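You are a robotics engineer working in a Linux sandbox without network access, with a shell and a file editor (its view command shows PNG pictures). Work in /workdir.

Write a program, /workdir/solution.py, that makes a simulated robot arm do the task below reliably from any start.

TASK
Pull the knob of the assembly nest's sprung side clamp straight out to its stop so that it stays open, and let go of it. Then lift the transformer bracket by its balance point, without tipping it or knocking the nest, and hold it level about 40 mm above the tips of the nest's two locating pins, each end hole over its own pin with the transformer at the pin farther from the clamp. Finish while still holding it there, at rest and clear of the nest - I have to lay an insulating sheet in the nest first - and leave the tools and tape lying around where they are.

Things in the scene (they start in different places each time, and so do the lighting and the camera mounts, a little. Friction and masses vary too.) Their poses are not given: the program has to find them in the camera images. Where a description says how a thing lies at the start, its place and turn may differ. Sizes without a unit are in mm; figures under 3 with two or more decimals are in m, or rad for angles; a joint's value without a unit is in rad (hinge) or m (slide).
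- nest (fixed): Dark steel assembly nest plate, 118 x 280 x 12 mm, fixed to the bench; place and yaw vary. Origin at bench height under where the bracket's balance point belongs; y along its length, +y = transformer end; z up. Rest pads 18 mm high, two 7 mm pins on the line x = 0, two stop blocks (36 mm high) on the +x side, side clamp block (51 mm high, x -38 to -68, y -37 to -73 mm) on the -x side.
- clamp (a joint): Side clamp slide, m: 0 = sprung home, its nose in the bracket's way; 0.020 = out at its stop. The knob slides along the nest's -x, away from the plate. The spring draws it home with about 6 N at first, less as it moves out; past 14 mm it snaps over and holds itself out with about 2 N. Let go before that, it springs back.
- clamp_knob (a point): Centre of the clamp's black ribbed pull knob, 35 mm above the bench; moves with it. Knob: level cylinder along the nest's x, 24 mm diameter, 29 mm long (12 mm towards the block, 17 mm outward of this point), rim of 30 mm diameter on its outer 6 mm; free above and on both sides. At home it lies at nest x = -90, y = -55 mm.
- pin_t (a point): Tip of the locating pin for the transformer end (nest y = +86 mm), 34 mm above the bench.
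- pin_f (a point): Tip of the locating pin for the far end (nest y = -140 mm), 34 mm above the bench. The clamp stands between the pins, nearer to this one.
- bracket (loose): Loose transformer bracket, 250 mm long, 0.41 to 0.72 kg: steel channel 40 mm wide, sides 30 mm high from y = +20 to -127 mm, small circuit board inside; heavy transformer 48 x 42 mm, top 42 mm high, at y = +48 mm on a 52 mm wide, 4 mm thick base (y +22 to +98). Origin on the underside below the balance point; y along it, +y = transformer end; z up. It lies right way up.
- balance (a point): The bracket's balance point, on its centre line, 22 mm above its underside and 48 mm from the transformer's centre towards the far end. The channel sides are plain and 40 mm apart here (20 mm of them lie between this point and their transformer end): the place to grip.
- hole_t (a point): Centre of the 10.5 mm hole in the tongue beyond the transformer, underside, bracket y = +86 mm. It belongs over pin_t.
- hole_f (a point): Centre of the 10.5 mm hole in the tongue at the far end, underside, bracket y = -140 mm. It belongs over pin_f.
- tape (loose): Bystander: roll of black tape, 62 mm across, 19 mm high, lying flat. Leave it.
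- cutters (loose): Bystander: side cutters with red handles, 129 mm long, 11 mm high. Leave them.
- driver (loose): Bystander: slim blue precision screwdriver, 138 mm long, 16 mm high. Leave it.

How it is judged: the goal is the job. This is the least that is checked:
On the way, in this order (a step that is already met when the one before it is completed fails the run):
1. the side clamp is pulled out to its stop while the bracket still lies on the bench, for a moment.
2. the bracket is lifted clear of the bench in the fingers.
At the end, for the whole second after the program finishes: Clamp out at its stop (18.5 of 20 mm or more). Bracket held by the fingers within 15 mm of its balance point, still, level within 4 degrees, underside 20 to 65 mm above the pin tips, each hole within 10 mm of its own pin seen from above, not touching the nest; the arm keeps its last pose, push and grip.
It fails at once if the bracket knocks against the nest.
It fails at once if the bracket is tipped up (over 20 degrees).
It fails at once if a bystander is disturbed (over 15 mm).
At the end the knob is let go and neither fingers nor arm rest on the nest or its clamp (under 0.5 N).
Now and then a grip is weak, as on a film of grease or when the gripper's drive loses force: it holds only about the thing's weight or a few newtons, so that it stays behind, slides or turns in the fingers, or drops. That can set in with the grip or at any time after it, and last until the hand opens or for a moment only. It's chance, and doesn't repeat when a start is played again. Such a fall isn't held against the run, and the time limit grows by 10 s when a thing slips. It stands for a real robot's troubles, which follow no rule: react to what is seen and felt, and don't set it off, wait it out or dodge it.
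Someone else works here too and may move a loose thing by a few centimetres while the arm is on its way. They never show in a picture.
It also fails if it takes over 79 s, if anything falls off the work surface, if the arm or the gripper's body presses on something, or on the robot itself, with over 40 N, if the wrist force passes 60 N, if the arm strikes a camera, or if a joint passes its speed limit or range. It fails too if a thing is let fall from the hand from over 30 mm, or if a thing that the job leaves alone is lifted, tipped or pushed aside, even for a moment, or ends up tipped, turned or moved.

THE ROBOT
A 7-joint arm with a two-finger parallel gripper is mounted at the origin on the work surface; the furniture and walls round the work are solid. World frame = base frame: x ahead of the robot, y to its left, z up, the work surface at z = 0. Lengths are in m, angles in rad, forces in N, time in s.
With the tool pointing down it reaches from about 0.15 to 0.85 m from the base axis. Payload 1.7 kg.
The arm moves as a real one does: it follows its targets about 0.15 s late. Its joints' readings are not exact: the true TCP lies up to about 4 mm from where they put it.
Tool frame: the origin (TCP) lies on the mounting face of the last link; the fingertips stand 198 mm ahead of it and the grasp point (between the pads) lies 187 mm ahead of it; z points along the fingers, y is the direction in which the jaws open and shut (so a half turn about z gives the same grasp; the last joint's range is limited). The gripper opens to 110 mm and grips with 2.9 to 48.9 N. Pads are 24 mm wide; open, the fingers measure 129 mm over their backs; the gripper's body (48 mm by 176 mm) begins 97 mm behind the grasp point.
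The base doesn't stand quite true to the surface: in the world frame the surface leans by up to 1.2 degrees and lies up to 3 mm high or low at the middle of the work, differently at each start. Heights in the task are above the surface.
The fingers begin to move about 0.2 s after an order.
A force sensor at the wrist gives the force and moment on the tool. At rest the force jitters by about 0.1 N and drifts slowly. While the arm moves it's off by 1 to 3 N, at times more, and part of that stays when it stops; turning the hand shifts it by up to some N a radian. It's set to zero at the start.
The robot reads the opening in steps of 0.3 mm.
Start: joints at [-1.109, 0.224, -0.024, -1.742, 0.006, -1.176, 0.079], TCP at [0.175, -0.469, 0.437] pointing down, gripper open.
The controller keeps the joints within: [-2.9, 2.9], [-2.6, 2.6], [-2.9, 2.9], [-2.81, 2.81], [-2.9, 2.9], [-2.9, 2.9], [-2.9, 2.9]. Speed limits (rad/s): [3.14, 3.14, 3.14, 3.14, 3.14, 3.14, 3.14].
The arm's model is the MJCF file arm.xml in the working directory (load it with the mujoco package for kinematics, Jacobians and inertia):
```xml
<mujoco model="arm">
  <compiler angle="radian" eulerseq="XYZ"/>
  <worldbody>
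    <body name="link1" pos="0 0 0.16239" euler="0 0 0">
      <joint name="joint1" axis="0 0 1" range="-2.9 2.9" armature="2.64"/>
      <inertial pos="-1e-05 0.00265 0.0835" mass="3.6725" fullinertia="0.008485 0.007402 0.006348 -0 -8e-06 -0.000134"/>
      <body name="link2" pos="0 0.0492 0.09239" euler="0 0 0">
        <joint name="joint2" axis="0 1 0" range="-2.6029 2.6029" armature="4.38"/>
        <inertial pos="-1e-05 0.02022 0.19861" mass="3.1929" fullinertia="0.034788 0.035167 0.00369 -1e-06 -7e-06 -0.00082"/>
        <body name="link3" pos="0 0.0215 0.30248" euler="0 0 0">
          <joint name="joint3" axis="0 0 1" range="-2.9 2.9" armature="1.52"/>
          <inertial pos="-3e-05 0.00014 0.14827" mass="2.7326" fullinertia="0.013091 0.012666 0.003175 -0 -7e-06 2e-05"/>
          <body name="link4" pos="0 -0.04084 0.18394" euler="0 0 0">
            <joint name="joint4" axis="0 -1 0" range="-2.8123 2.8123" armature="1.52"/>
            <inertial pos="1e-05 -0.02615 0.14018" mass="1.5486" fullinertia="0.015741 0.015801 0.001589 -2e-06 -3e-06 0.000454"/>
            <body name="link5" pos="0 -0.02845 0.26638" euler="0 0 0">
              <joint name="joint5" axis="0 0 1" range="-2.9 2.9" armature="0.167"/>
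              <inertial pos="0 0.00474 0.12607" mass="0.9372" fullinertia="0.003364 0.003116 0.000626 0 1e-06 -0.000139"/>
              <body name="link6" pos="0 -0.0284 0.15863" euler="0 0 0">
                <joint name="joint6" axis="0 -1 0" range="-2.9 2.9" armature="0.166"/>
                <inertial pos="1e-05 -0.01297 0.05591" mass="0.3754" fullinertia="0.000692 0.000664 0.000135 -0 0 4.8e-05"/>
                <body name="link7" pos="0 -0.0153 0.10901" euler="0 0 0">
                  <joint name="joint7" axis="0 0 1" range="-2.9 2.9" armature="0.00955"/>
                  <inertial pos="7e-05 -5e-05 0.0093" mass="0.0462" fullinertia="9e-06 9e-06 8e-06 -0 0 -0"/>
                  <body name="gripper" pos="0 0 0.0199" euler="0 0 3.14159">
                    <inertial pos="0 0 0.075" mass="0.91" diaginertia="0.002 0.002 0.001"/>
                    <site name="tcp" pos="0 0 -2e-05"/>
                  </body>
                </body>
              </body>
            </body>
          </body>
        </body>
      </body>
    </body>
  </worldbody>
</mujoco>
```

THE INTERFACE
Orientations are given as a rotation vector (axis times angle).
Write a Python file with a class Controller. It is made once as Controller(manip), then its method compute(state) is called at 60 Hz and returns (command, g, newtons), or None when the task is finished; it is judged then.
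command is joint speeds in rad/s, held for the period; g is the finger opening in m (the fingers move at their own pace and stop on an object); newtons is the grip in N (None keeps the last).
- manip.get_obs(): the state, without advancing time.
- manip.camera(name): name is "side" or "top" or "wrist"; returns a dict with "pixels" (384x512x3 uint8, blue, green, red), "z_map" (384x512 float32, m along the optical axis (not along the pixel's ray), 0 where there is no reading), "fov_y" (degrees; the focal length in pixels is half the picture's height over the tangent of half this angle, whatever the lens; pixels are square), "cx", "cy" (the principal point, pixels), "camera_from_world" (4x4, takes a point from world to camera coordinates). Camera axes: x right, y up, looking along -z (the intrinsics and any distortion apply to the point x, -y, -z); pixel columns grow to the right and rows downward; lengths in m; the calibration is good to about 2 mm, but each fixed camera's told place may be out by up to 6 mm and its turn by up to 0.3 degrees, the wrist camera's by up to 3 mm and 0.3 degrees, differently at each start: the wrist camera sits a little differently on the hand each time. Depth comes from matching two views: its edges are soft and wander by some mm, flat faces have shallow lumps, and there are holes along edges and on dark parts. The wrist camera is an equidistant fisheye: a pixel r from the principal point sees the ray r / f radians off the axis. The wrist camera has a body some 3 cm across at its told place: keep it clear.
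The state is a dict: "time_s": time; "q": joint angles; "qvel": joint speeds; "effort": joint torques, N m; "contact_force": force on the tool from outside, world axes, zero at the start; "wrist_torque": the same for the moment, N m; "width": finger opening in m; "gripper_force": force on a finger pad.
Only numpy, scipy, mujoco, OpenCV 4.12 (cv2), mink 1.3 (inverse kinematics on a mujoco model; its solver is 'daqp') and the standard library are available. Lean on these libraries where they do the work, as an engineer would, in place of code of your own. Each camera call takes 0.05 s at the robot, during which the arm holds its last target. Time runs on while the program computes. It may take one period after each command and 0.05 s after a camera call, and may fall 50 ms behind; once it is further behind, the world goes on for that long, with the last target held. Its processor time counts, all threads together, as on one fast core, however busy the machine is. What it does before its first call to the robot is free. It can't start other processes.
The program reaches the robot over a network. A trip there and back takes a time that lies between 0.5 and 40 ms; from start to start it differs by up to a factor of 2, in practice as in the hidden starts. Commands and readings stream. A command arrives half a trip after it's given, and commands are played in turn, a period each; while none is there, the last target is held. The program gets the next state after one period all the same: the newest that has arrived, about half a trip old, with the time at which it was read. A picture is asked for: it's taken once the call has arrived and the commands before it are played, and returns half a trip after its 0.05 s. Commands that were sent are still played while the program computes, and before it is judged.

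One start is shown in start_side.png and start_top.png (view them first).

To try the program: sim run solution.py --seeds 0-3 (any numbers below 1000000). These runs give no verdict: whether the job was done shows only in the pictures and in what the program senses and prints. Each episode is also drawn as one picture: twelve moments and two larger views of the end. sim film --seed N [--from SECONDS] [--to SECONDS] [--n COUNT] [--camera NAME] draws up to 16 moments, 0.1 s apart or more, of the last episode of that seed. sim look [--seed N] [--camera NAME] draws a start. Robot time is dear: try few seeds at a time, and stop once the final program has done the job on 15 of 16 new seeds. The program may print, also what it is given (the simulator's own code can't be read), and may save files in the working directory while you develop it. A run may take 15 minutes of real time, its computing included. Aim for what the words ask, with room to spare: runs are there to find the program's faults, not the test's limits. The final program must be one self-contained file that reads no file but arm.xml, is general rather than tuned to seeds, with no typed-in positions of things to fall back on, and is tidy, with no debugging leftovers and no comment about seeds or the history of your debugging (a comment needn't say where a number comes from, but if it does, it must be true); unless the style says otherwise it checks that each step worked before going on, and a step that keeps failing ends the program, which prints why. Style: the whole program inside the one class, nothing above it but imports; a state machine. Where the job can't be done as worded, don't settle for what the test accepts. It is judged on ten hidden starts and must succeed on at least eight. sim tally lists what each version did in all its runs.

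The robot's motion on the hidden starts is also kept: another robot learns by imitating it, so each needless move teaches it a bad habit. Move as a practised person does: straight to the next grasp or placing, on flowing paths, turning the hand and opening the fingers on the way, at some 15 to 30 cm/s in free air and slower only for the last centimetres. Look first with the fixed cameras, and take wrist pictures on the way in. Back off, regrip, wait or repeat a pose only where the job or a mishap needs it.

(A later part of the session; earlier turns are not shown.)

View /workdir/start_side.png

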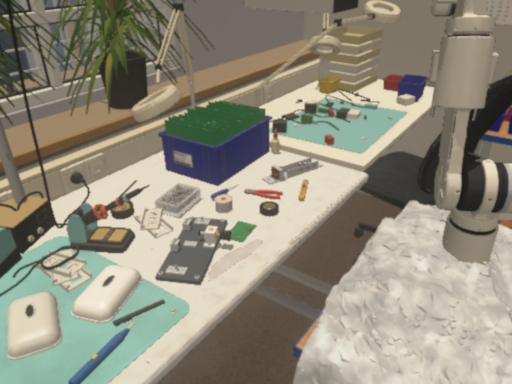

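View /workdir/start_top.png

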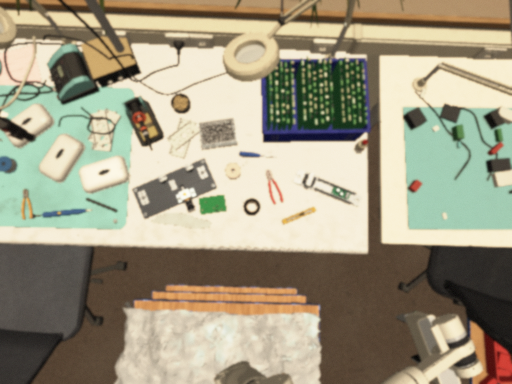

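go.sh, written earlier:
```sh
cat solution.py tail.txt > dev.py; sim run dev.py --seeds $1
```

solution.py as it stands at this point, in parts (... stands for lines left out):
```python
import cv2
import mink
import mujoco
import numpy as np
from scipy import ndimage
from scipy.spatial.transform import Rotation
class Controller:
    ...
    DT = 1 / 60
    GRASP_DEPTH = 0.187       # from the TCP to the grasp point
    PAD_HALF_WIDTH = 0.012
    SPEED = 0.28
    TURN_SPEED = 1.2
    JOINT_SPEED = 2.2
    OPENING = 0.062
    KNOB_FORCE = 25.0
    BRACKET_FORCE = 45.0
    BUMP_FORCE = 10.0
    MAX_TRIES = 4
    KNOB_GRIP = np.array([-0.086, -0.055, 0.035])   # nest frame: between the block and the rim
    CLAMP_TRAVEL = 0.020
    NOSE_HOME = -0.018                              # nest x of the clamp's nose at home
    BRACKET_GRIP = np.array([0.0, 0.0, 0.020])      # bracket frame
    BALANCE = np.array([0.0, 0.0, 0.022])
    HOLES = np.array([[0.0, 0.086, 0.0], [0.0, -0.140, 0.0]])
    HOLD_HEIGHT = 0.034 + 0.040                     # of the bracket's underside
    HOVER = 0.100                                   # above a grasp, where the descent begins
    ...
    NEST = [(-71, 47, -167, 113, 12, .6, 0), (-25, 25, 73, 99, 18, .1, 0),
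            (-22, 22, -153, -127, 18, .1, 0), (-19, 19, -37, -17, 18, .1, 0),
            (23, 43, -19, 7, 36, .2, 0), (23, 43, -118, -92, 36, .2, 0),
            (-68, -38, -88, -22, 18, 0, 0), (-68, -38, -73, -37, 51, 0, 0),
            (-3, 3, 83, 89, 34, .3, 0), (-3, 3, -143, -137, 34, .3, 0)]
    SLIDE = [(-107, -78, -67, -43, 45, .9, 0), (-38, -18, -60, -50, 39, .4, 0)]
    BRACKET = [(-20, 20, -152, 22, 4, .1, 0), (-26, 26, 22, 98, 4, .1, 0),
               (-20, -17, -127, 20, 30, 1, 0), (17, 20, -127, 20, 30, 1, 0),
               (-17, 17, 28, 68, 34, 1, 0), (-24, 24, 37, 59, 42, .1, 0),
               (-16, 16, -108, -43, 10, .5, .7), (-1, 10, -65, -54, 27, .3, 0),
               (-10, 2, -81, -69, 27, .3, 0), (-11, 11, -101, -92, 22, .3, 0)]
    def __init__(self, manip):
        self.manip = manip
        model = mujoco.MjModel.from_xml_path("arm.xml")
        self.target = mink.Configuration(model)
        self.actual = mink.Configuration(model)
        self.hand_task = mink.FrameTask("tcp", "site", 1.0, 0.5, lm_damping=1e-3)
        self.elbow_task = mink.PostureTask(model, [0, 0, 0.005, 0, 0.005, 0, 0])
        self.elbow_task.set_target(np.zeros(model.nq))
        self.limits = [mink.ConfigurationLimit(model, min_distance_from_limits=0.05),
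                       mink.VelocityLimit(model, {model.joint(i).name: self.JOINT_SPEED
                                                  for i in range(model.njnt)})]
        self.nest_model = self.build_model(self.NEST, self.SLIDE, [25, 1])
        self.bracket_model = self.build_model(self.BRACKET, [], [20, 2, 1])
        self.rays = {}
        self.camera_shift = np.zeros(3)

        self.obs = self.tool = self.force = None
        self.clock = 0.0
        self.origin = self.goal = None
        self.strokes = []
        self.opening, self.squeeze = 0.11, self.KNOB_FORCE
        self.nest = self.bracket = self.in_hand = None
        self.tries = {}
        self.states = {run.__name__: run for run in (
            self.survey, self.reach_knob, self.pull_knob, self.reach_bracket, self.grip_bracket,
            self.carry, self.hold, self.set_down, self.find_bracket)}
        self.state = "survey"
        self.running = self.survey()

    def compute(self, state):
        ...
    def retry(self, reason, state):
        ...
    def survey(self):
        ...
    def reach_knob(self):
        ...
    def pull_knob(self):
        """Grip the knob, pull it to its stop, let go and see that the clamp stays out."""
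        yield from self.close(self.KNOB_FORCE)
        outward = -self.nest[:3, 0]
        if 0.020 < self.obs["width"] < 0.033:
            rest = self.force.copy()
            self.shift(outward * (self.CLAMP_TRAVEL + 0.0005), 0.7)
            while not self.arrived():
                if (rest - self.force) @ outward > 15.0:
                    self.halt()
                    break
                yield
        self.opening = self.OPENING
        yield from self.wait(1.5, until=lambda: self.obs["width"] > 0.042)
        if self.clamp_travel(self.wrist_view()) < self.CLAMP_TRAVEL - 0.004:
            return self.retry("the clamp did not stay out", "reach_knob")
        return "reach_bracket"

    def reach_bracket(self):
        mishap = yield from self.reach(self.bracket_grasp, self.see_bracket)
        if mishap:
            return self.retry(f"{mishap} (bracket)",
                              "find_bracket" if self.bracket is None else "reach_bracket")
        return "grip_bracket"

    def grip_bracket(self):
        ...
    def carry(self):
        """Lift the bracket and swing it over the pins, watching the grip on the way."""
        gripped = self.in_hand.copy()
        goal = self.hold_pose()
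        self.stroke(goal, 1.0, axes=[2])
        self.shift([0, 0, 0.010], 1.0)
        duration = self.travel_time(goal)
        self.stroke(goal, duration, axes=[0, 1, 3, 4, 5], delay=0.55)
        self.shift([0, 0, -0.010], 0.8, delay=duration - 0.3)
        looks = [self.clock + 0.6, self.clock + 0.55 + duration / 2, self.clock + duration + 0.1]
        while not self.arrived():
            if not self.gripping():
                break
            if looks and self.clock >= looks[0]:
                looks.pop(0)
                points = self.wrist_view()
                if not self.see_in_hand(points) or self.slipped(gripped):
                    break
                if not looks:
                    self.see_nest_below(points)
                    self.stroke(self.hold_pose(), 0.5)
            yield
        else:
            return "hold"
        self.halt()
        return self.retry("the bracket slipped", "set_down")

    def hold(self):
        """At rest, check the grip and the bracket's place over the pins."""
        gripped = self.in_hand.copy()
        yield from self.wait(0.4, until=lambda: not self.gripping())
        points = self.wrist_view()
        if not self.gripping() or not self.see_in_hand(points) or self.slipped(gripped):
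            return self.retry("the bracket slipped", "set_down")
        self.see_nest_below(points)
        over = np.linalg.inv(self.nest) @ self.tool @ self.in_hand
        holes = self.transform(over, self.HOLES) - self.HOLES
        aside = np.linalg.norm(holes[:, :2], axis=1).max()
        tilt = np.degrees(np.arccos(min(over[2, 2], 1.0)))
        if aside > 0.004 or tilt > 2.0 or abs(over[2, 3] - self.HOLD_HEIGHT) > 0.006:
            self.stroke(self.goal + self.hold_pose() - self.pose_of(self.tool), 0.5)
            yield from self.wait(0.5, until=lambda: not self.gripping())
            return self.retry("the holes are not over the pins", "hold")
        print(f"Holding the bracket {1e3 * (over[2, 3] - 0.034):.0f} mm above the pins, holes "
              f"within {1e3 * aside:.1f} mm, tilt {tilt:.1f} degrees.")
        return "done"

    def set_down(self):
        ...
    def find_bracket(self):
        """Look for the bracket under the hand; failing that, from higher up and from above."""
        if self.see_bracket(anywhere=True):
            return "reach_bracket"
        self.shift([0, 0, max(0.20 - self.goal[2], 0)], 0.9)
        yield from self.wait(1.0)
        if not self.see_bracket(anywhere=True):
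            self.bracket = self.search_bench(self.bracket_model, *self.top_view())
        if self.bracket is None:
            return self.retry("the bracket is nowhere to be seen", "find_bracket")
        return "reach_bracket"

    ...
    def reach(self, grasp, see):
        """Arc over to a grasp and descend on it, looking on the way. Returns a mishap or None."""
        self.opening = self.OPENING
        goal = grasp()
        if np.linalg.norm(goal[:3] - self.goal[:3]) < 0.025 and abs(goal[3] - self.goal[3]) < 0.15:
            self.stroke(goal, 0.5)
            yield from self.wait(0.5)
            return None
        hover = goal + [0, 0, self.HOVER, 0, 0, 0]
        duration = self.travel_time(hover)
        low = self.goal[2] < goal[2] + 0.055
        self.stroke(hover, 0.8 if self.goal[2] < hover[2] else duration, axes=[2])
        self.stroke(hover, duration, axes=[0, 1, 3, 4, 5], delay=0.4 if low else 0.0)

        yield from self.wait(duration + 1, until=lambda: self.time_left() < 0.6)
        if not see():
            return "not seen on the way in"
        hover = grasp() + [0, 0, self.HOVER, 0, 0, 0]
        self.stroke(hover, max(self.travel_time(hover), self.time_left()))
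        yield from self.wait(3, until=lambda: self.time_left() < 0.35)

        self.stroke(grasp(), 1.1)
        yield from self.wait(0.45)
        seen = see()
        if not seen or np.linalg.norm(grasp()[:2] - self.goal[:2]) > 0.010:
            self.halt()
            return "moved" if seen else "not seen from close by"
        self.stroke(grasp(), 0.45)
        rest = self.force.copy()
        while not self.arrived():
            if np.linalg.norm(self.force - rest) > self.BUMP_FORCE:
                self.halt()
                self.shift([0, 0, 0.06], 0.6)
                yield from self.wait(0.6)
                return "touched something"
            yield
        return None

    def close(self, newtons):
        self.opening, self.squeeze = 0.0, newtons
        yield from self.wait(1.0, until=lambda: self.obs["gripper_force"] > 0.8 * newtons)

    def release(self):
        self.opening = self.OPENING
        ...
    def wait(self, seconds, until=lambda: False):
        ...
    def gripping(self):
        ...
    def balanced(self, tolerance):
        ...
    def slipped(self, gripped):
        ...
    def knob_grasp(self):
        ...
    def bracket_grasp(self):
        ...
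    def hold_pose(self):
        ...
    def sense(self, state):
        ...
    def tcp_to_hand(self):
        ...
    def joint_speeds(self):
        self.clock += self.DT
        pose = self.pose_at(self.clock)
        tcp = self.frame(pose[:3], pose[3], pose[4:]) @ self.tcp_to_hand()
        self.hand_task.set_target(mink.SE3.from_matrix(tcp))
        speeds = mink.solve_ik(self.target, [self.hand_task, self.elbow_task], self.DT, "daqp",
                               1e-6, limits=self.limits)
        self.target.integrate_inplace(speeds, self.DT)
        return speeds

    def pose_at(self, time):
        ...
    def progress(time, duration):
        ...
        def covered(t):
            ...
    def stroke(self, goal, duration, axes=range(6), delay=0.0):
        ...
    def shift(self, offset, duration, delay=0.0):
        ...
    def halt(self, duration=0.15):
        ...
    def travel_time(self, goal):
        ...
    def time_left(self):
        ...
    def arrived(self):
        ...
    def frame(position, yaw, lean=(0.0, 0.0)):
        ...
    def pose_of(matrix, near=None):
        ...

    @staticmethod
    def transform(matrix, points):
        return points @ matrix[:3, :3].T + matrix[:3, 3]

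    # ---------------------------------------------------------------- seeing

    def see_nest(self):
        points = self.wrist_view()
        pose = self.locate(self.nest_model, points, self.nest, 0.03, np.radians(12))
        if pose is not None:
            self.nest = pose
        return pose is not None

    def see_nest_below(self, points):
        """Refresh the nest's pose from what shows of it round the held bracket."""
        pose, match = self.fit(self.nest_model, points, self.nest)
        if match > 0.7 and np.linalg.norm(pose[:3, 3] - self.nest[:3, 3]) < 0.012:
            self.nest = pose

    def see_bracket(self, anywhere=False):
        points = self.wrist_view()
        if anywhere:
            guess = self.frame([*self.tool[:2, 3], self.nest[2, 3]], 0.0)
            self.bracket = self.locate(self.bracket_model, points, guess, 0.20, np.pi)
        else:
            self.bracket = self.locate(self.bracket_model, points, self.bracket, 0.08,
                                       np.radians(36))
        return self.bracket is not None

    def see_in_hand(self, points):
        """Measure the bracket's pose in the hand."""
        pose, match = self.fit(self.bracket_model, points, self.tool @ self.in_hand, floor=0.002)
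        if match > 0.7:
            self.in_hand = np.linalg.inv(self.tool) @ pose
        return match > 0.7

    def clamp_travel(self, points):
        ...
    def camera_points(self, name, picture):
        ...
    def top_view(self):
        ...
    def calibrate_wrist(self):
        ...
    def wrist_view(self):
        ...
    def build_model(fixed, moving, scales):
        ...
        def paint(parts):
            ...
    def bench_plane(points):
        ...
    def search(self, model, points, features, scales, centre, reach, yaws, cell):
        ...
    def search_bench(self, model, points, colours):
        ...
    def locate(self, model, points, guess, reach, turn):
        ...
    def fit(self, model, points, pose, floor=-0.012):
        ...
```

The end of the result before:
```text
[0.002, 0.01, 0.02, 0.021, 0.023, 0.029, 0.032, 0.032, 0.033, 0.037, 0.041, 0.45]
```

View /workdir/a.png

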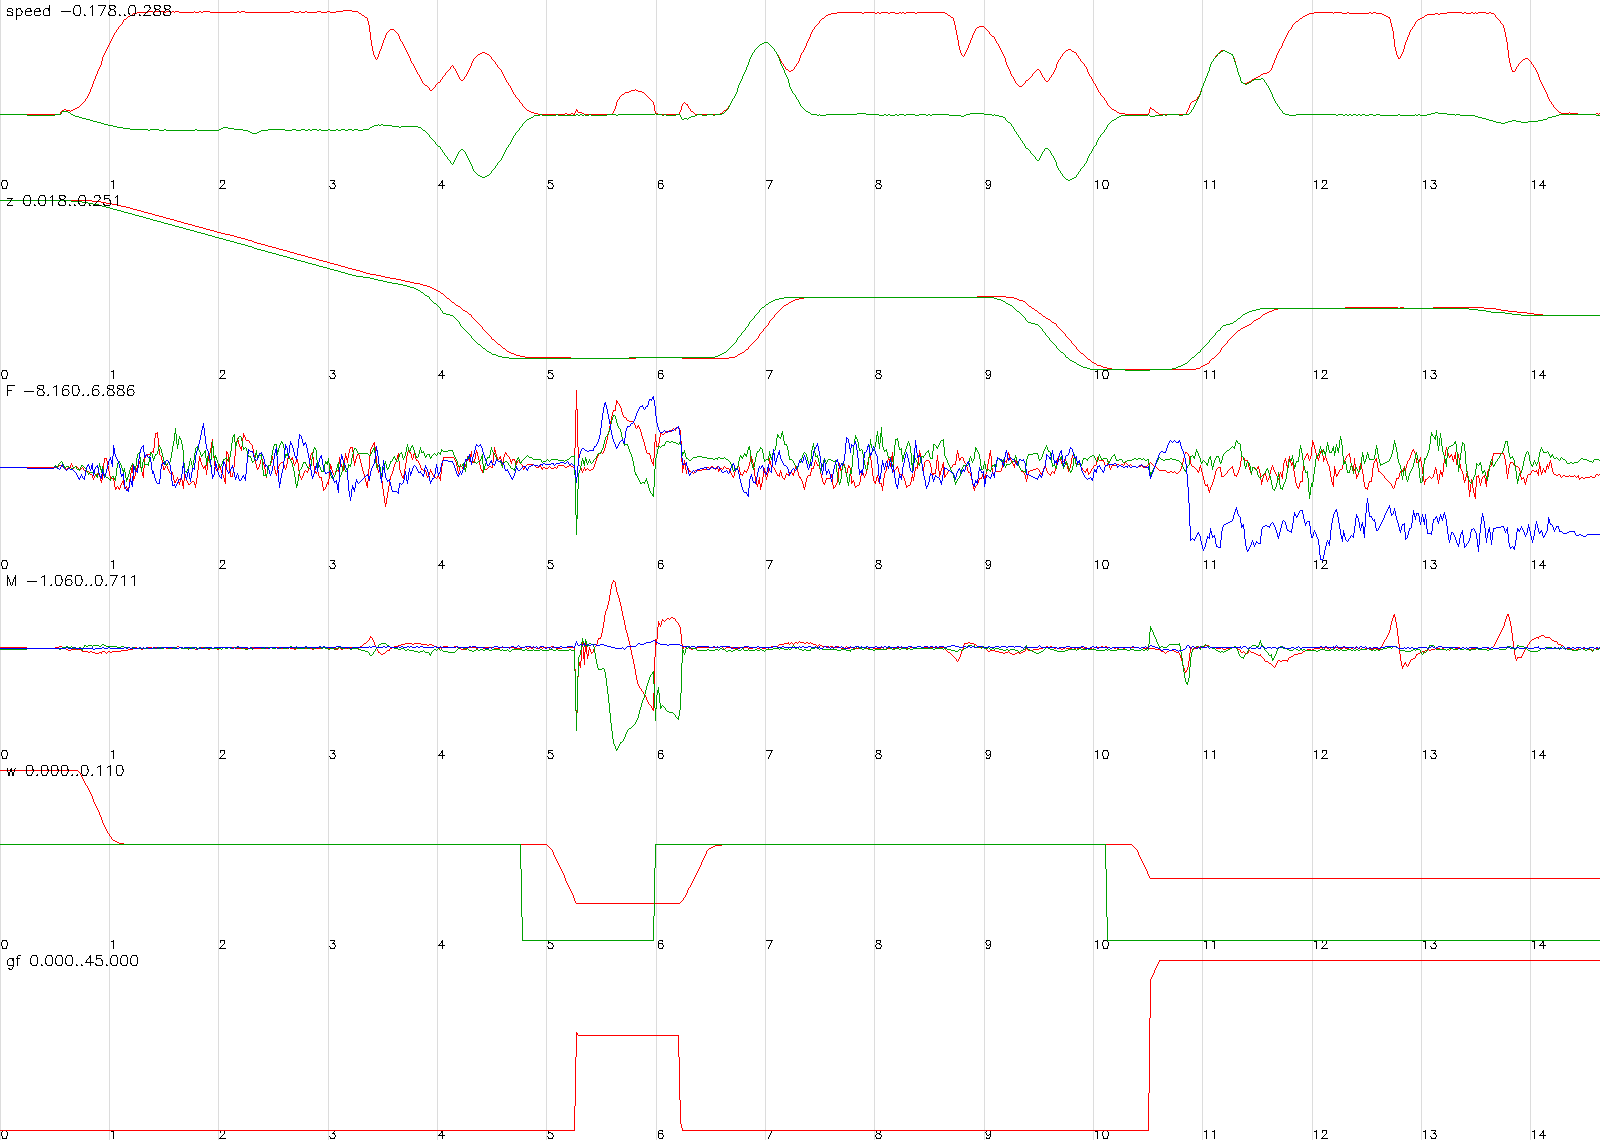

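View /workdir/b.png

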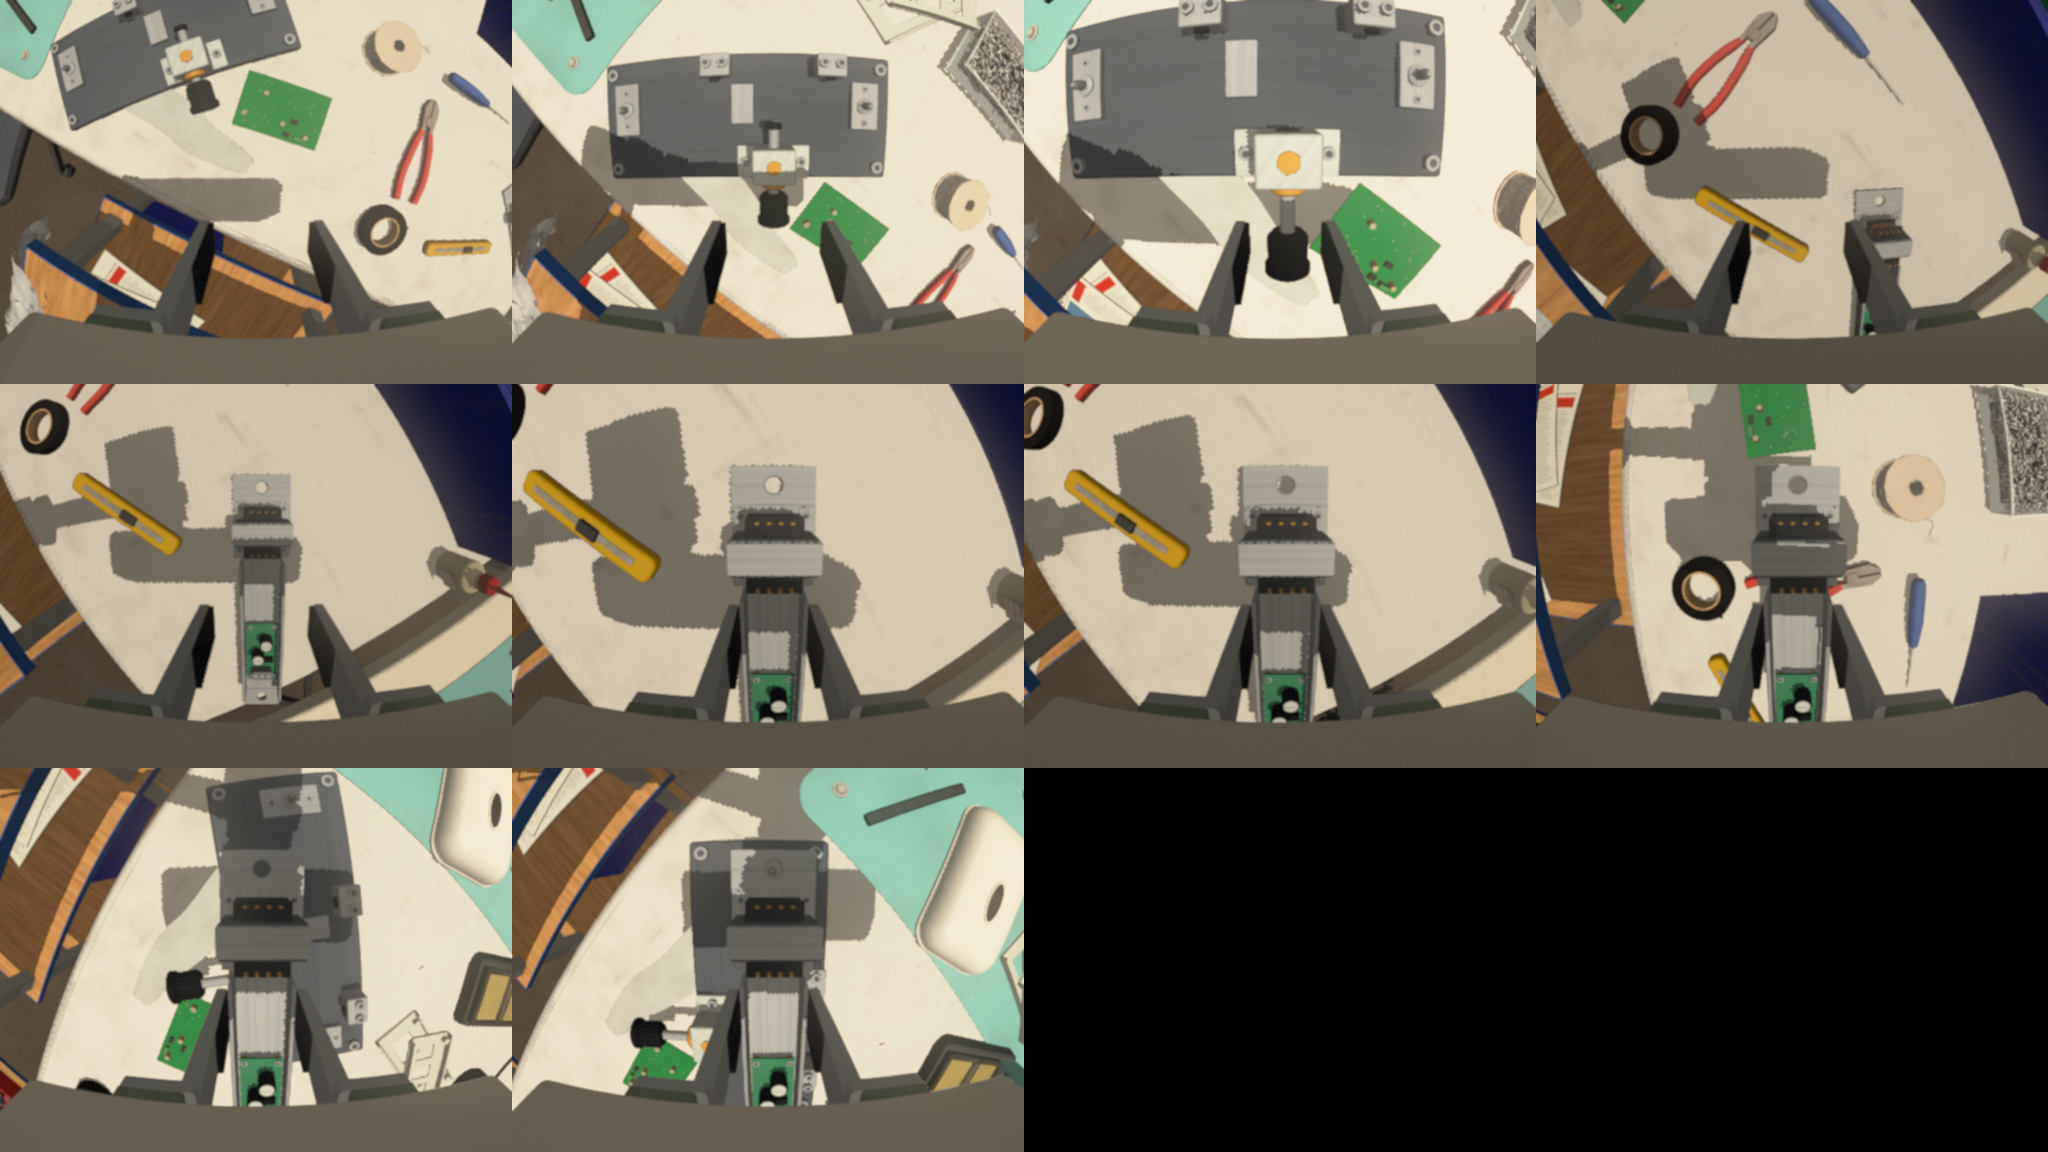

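```bash
cd /workdir; python - <<'E'
s=open('solution.py').read()
def R(a,b):
    global s
    assert a in s,a
    s=s.replace(a,b)
R("""        self.clock += self.DT
""","""        self.clock += self.DT * (2 if self.hurry else 1)
        self.hurry = max(self.hurry - 1, 0)
""")
R("        self.clock = 0.0\n","        self.clock = 0.0\n        self.hurry = 0            # periods for which the path runs at double pace\n")
R("""    def close(self, newtons):""","""    def glance(self):
        \"\"\"A wrist view on the move: the path makes up, before and after, for the camera's pause.\"\"\"
        self.hurry = 2
        while self.hurry:
            yield
        points = self.wrist_view()
        self.hurry = 2
        return points

    def close(self, newtons):""")
R("""        if not see():
            return "not seen on the way in"
""","""        see((yield from self.glance()))
""")
R("self.time_left() < 0.6)","self.time_left() < 0.55)")
R("        yield from self.wait(0.45)\n        seen = see()","        yield from self.wait(0.4)\n        seen = see((yield from self.glance()))")
R("""        while not self.arrived():
            if np.linalg.norm(self.force - rest) > self.BUMP""","""        while self.time_left() > 0.15:      # the fingers need that long to start closing
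            if np.linalg.norm(self.force - rest) > self.BUMP""")
R("""    def see_nest(self):
        points = self.wrist_view()
""","""    def see_nest(self, points):
""")
a=s.index("    def see_bracket(");b=s.index("    def see_in_hand")
s=s[:a]+'''    def see_bracket(self, points, anywhere=False):
        guess, reach, turn = self.bracket, 0.08, np.radians(36)
        if anywhere:
            guess, reach, turn = self.frame(self.tool[:3, 3], 0.0), 0.20, np.pi
        pose = self.locate(self.bracket_model, points, guess, reach, turn)
        if pose is not None:
            self.bracket = pose
        return pose is not None

'''+s[b:]
R("self.see_bracket(anywhere=True)","self.see_bracket(self.wrist_view(), anywhere=True)")
R('''            self.bracket = self.search_bench(self.bracket_model, *self.top_view())
        if self.bracket is None:
            return self.retry("the bracket is nowhere to be seen", "find_bracket")
''','''            pose = self.search_bench(self.bracket_model, *self.top_view())
            if pose is None:
                return self.retry("the bracket is nowhere to be seen", "find_bracket")
            self.bracket = pose
''')
R('"find_bracket" if self.bracket is None else "reach_bracket"','"find_bracket" if mishap == "not seen" else "reach_bracket"')
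R('"not seen from close by"','"not seen"')
R("self.CLAMP_TRAVEL + 0.0005","self.CLAMP_TRAVEL + 0.001")
R("looks = [self.clock + 0.6, self.clock + 0.55 + duration / 2, self.clock + duration + 0.1]","looks = [self.clock + 0.6, self.clock + max(duration - 0.7, 1.2)]")
R("""                points = self.wrist_view()
                if not self.see_in_hand(points) or self.slipped(gripped):
                    break
                if not looks:
                    self.see_nest_below(points)
                    self.stroke(self.hold_pose(), 0.5)
""","""                if not self.see_in_hand((yield from self.glance())) or self.slipped(gripped):
                    break
                if not looks:
                    self.stroke(self.hold_pose(), self.time_left())
""")
open('solution.py','w').write(s)
E
sh go.sh 2-9
```

```text
seed 2: ran (15.0 s, 0.39 s of it while the program computed)
  peaks (forces smoothed over 0.04 s; joint_speed as a share of its limit): {'wrist_N': 10.4, 'joint_speed': 0.25}; upsets: ['bracket was moved 19 mm at 8.1 s']
  printed:
    0.00 reach_knob w=0.1103 gf=0.0 F=[0. 0. 0.]
       nest [545.9, 274.7, -1.1, 21.3, -0.0, -0.5] 0.91 t 3.24
       nest [545.5, 274.9, -0.8, 21.4, -0.0, -0.5] 0.93 t 3.86
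    4.38 pull_knob w=0.0619 gf=0.0 F=[-1.2 -0.1 -0.3]
       travel 19.4
    5.97 reach_bracket w=0.0440 gf=0.0 F=[-0.2  0.3  0.1]
       brkt [598.8, -316.5, -8.5, -65.9, 0.1, -0.7] 0.82 t 8.37
       brkt [598.2, -315.9, -8.9, -65.5, 0.1, -0.7] 0.95 t 8.97
    9.48 grip_bracket w=0.0619 gf=0.0 F=[-0.2  0.3 -1. ]
       hand [-0.   0.   1.5] [ 0.1  0.  -0.3] 0.97 t 9.88
    9.88 carry w=0.0398 gf=41.9 F=[-1.9  2.4  2.6]
       hand [0.1 0.3 1.6] [0.1 0.1 0.4] 0.96 t 10.58
       hand [-0.   0.   1.5] [ 0.2  0.1 -0.3] 0.96 t 12.01
    13.22 hold w=0.0398 gf=45.0 F=[-0.2  0.6 -4.5]
       hand [0.1 0.2 1.5] [0.1 0.1 0.2] 0.96 t 13.62
       nest [545.8, 274.9, -0.5, 21.2, -0.2, -0.6] 0.91 t 13.62
    Holding the bracket 40 mm above the pins, holes within 1.5 mm, tilt 0.2 degrees.
    13.62 done w=0.0398 gf=45.0 F=[-0.3 -0.2 -3.9]
    1799224639.61
seed 3: ran (15.15 s, 0.38 s of it while the program computed)
  peaks (forces smoothed over 0.04 s; joint_speed as a share of its limit): {'wrist_N': 42.77, 'joint_speed': 0.24}; upsets: ['bracket was moved 25 mm at 7.8 s']
  printed:
    0.00 reach_knob w=0.1103 gf=0.0 F=[0. 0. 0.]
       nest [553.3, 299.7, -2.5, 38.1, -0.8, -0.2] 0.89 t 3.31
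       nest [553.6, 299.1, -2.7, 38.0, -0.7, -0.1] 0.93 t 3.94
    4.47 pull_knob w=0.0619 gf=0.0 F=[-0.3  0.6 -0. ]
       travel 19.4
    6.09 reach_bracket w=0.0426 gf=0.0 F=[-0.4  0.1 -0.4]
       brkt [579.7, -275.7, -5.3, -52.1, -0.7, -0.3] 0.87 t 8.46
       brkt [579.2, -275.6, -5.4, -52.0, -0.7, -0.4] 0.94 t 9.11
    9.64 grip_bracket w=0.0619 gf=0.0 F=[-0.7  0.7 -0.5]
       hand [-0.   0.1  0.1] [-0.8 -0.1  0.4] 0.96 t 10.06
    10.06 carry w=0.0398 gf=44.5 F=[-15.8  13.9  28.7]
       hand [ 0.   0.5 -0. ] [-1.  -0.1  0.6] 0.97 t 10.77
       hand [-0.  -0.2 -0. ] [-0.9 -0.2 -0.1] 0.97 t 12.14
    13.37 hold w=0.0398 gf=44.8 F=[ 0.3 -0.3 -3.4]
       hand [-0.2 -0.  -0.1] [-1.  -0.2  0.1] 0.97 t 13.77
       nest [554.0, 299.1, -2.5, 38.5, -0.9, -0.0] 0.9 t 13.77
    Holding the bracket 40 mm above the pins, holes within 2.0 mm, tilt 0.2 degrees.
    13.77 done w=0.0398 gf=44.8 F=[-0.4 -0.5 -4.2]
    1799224639.81
seed 4: ran (14.69 s, 0.36 s of it while the program computed)
  peaks (forces smoothed over 0.04 s; joint_speed as a share of its limit): {'wrist_N': 9.05, 'joint_speed': 0.41}
  printed:
    0.00 reach_knob w=0.1103 gf=0.0 F=[0. 0. 0.]
       nest [625.3, 306.9, -3.4, 15.3, 1.1, 0.4] 0.9 t 3.43
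       nest [625.4, 306.5, -3.3, 15.3, 1.1, 0.4] 0.92 t 4.05
    4.57 pull_knob w=0.0619 gf=0.0 F=[ 0.3  1.6 -1.1]
       travel 19.4
    6.17 reach_bracket w=0.0440 gf=0.0 F=[ 0.6 -0.3 -0.4]
       brkt [639.4, -212.8, -1.2, -9.9, 1.1, 0.4] 0.83 t 8.32
       brkt [638.4, -212.1, -1.4, -10.0, 1.1, 0.3] 0.94 t 8.92
    9.43 grip_bracket w=0.0619 gf=0.0 F=[ 0.1  1.  -0.6]
       hand [ 0.4 -0.   0.6] [ 0.2 -0.  -0.3] 0.96 t 9.83
    9.83 carry w=0.0398 gf=39.5 F=[-3.1  1.6  5.2]
       hand [ 0.4 -0.   0.6] [ 0.1 -0.  -0.2] 0.97 t 10.53
       hand [0.3 0.2 0.6] [-0.  -0.   0.3] 0.96 t 11.7
    12.92 hold w=0.0398 gf=45.0 F=[ 0.3  0.8 -6.1]
       hand [0.3 0.3 0.6] [0.1 0.  0.5] 0.96 t 13.32
       nest [625.4, 306.3, -3.2, 15.3, 0.9, 0.4] 0.87 t 13.32
    Holding the bracket 40 mm above the pins, holes within 0.8 mm, tilt 0.2 degrees.
    13.32 done w=0.0398 gf=45.0 F=[ 0.4  0.5 -5.6]
    1799224639.85
seed 5: ran (15.27 s, 0.37 s of it while the program computed)
  peaks (forces smoothed over 0.04 s; joint_speed as a share of its limit): {'wrist_N': 9.16, 'joint_speed': 0.24}
  printed:
    0.00 reach_knob w=0.1103 gf=0.0 F=[0. 0. 0.]
       nest [611.9, 318.8, -1.5, 24.5, 0.3, -0.7] 0.89 t 3.43
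       nest [611.3, 318.8, -1.2, 24.3, 0.3, -0.8] 0.93 t 4.05
    4.56 pull_knob w=0.0619 gf=0.0 F=[-0.3 -0.1 -0.4]
       travel 18.9
    6.16 reach_bracket w=0.0440 gf=0.0 F=[ 0.  -0.6 -0.1]
       brkt [582.8, -296.3, -11.3, -100.0, 0.3, -0.9] 0.86 t 8.57
       brkt [582.0, -295.2, -11.5, -99.8, 0.3, -1.0] 0.94 t 9.18
    9.69 grip_bracket w=0.0619 gf=0.0 F=[ 0.5 -0.4  0.5]
       hand [-0.2  0.1  1.4] [0.2 0.1 0. ] 0.96 t 10.09
    10.09 carry w=0.0398 gf=41.1 F=[ 0.  -0.6  0. ]
       hand [-0.3  0.3  1.4] [0.1 0.1 0.3] 0.96 t 10.79
       hand [-0.3  0.4  1.4] [0.2 0.1 0.3] 0.97 t 12.29
    13.51 hold w=0.0398 gf=45.0 F=[ 0.3 -0.4 -5.5]
       hand [-0.4  0.4  1.4] [0.2 0.1 0.3] 0.96 t 13.91
       nest [610.6, 318.3, -0.8, 24.5, 0.1, -1.0] 0.9 t 13.91
    Holding the bracket 40 mm above the pins, holes within 1.7 mm, tilt 0.3 degrees.
    13.91 done w=0.0398 gf=45.0 F=[ 0.4 -0.6 -5.7]
    1799224639.80
seed 6: ran (14.87 s, 0.34 s of it while the program computed)
  peaks (forces smoothed over 0.04 s; joint_speed as a share of its limit): {'wrist_N': 8.45, 'joint_speed': 0.23}
  printed:
    0.00 reach_knob w=0.1103 gf=0.0 F=[0. 0. 0.]
       nest [633.0, 278.4, 0.9, 22.8, 1.3, -0.0] 0.9 t 3.32
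       nest [633.5, 277.6, 1.0, 22.4, 1.2, -0.0] 0.92 t 3.93
    4.45 pull_knob w=0.0619 gf=0.0 F=[-0.3  1.1 -0.4]
       travel 19.4
    6.05 reach_bracket w=0.0440 gf=0.0 F=[-0.7  0.1 -0. ]
       brkt [632.8, -290.0, -0.8, -51.6, 1.3, -0.2] 0.89 t 8.33
       brkt [632.0, -289.7, -0.8, -51.5, 1.2, -0.2] 0.95 t 8.93
    9.45 grip_bracket w=0.0619 gf=0.0 F=[-0.8  0.2 -0.4]
       hand [0.3 0.2 1.7] [ 0.2  0.  -0.2] 0.96 t 9.85
    9.85 carry w=0.0398 gf=41.0 F=[-2.9  2.   1.7]
       hand [0.  0.3 1.6] [0.2 0.  0.4] 0.96 t 10.55
       hand [0.2 0.1 1.6] [0.2 0.  0.3] 0.95 t 11.88
    13.10 hold w=0.0398 gf=45.0 F=[-0.6 -0.1 -5.7]
       hand [0.1 0.  1.6] [0.3 0.  0.3] 0.96 t 13.5
       nest [634.0, 276.7, 1.3, 22.4, 1.1, 0.2] 0.91 t 13.5
    Holding the bracket 40 mm above the pins, holes within 0.4 mm, tilt 0.2 degrees.
    13.50 done w=0.0398 gf=45.0 F=[-0.5 -0.7 -6. ]
    1799224666.38
seed 7: ran (14.96 s, 0.44 s of it while the program computed)
  peaks (forces smoothed over 0.04 s; joint_speed as a share of its limit): {'wrist_N': 8.87, 'joint_speed': 0.24}
  printed:
    0.00 reach_knob w=0.1103 gf=0.0 F=[0. 0. 0.]
       nest [597.5, 324.7, 2.0, 36.6, -0.2, -0.6] 0.89 t 3.52
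       nest [597.9, 324.0, 2.6, 36.4, -0.2, -0.6] 0.92 t 4.13
    4.65 pull_knob w=0.0619 gf=0.0 F=[-1.   0.3 -0.9]
       travel 19.2
    6.25 reach_bracket w=0.0440 gf=0.0 F=[-0.5  0.3 -0.1]
       brkt [614.2, -238.3, -5.6, -58.7, -0.2, -0.8] 0.86 t 8.43
       brkt [613.1, -237.7, -5.9, -58.5, -0.1, -0.8] 0.94 t 9.03
    9.55 grip_bracket w=0.0619 gf=0.0 F=[ 0.3  1.1 -0.1]
       hand [0.3 0.1 1.7] [ 0.3  0.  -0. ] 0.97 t 9.95
    9.95 carry w=0.0398 gf=41.3 F=[-2.6  1.6  4.6]
       hand [0.1 0.1 1.7] [0.1 0.1 0.1] 0.96 t 10.65
       hand [0.1 0.3 1.7] [0.1 0.1 0.1] 0.97 t 11.97
    13.18 hold w=0.0398 gf=45.0 F=[-0.4  0.8 -5.6]
       hand [0.2 0.5 1.6] [0.  0.1 0.5] 0.96 t 13.58
       nest [598.5, 323.3, 3.3, 36.1, -0.5, -0.9] 0.91 t 13.58
    Holding the bracket 40 mm above the pins, holes within 1.9 mm, tilt 0.3 degrees.
    13.58 done w=0.0398 gf=45.0 F=[-0.2 -0.4 -5.4]
    1799224667.66
seed 8: ran (15.51 s, 0.39 s of it while the program computed)
  peaks (forces smoothed over 0.04 s; joint_speed as a share of its limit): {'wrist_N': 9.37, 'joint_speed': 0.24}; upsets: ['bracket was moved 16 mm at 8.5 s']
  printed:
    0.00 reach_knob w=0.1103 gf=0.0 F=[0. 0. 0.]
       nest [563.2, 350.3, -4.0, 47.4, 0.6, 0.4] 0.89 t 3.51
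       nest [562.8, 349.9, -3.7, 47.6, 0.5, 0.4] 0.92 t 4.12
    4.65 pull_knob w=0.0619 gf=0.0 F=[ 0.9  0.7 -0.3]
       travel 19.2
    6.25 reach_bracket w=0.0440 gf=0.0 F=[ 0.7  0.4 -0.1]
       brkt [655.6, -273.4, -2.9, -61.3, 0.7, 0.3] 0.86 t 8.72
       brkt [654.8, -273.6, -3.2, -61.0, 0.7, 0.3] 0.96 t 9.32
    9.84 grip_bracket w=0.0619 gf=0.0 F=[ 1.7  0.8 -0.4]
       hand [ 0.1 -0.   1.6] [ 0.   0.  -0.1] 0.97 t 10.24
    10.24 carry w=0.0398 gf=41.1 F=[-0.7  1.8  6.1]
       hand [-0.2  0.1  1.5] [0.  0.  0.1] 0.96 t 10.94
       hand [-0.2 -0.1  1.6] [ 0.   0.  -0.3] 0.97 t 12.52
    13.73 hold w=0.0398 gf=45.0 F=[-0.6  1.7 -7.2]
       hand [-0.1  0.3  1.5] [-0.1  0.  -0. ] 0.96 t 14.13
       nest [563.2, 350.5, -2.9, 47.7, 0.3, -0.1] 0.91 t 14.13
    Holding the bracket 39 mm above the pins, holes within 1.1 mm, tilt 0.4 degrees.
    14.13 done w=0.0398 gf=45.0 F=[ 0.2  1.1 -6.8]
    1799224667.61
seed 9: ran (14.34 s, 0.36 s of it while the program computed)
  peaks (forces smoothed over 0.04 s; joint_speed as a share of its limit): {'wrist_N': 16.42, 'joint_speed': 0.36}; upsets: ['bracket was moved 22 mm at 7.8 s']
  printed:
    0.00 reach_knob w=0.1103 gf=0.0 F=[0. 0. 0.]
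       nest [619.3, 289.9, -4.2, 46.9, 0.9, 0.6] 0.9 t 3.39
       nest [619.0, 289.9, -4.3, 47.1, 0.9, 0.5] 0.92 t 4.01
    4.53 pull_knob w=0.0619 gf=0.0 F=[-0.6  0.2 -0.3]
       travel 19.4
    6.12 reach_bracket w=0.0440 gf=0.0 F=[-0.3  0.1 -0.2]
       brkt [605.9, -211.3, -0.6, 1.7, 1.1, 0.3] 0.87 t 8.02
       brkt [605.1, -211.1, -0.5, 1.4, 1.1, 0.2] 0.93 t 8.63
    9.15 grip_bracket w=0.0619 gf=0.0 F=[-0.8  0.5 -0.3]
       hand [ 0.9 -0.1  0.4] [ 0.2 -0.1 -0.3] 0.96 t 9.55
    9.55 carry w=0.0398 gf=37.7 F=[ 1.2 -0.9  2.1]
       hand [ 1.  -0.1  0.3] [ 0.3 -0.1 -0.3] 0.96 t 10.25
       hand [1.  0.4 0.3] [ 0.1 -0.1  0.4] 0.96 t 11.35
    12.57 hold w=0.0398 gf=45.0 F=[-0.7  0.4 -5. ]
       hand [0.9 0.2 0.3] [ 0.2 -0.1  0.1] 0.96 t 12.97
       nest [619.0, 290.0, -4.4, 46.8, 1.1, 0.5] 0.89 t 12.97
    Holding the bracket 41 mm above the pins, holes within 0.7 mm, tilt 0.2 degrees.
    12.97 done w=0.0398 gf=45.0 F=[-0.7 -0.6 -5. ]
    1799224670.20
seed 2 drawn, picture: /workdir/pics/film_23_2.png
seed 3 drawn, picture: /workdir/pics/film_23_3.png
seed 4 drawn, picture: /workdir/pics/film_23_4.png
seed 5 drawn, picture: /workdir/pics/film_23_5.png
seed 6 drawn, picture: /workdir/pics/film_23_6.png
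seed 7 drawn, picture: /workdir/pics/film_23_7.png
seed 8 drawn, picture: /workdir/pics/film_23_8.png
seed 9 drawn, picture: /workdir/pics/film_23_9.png
8 run
```

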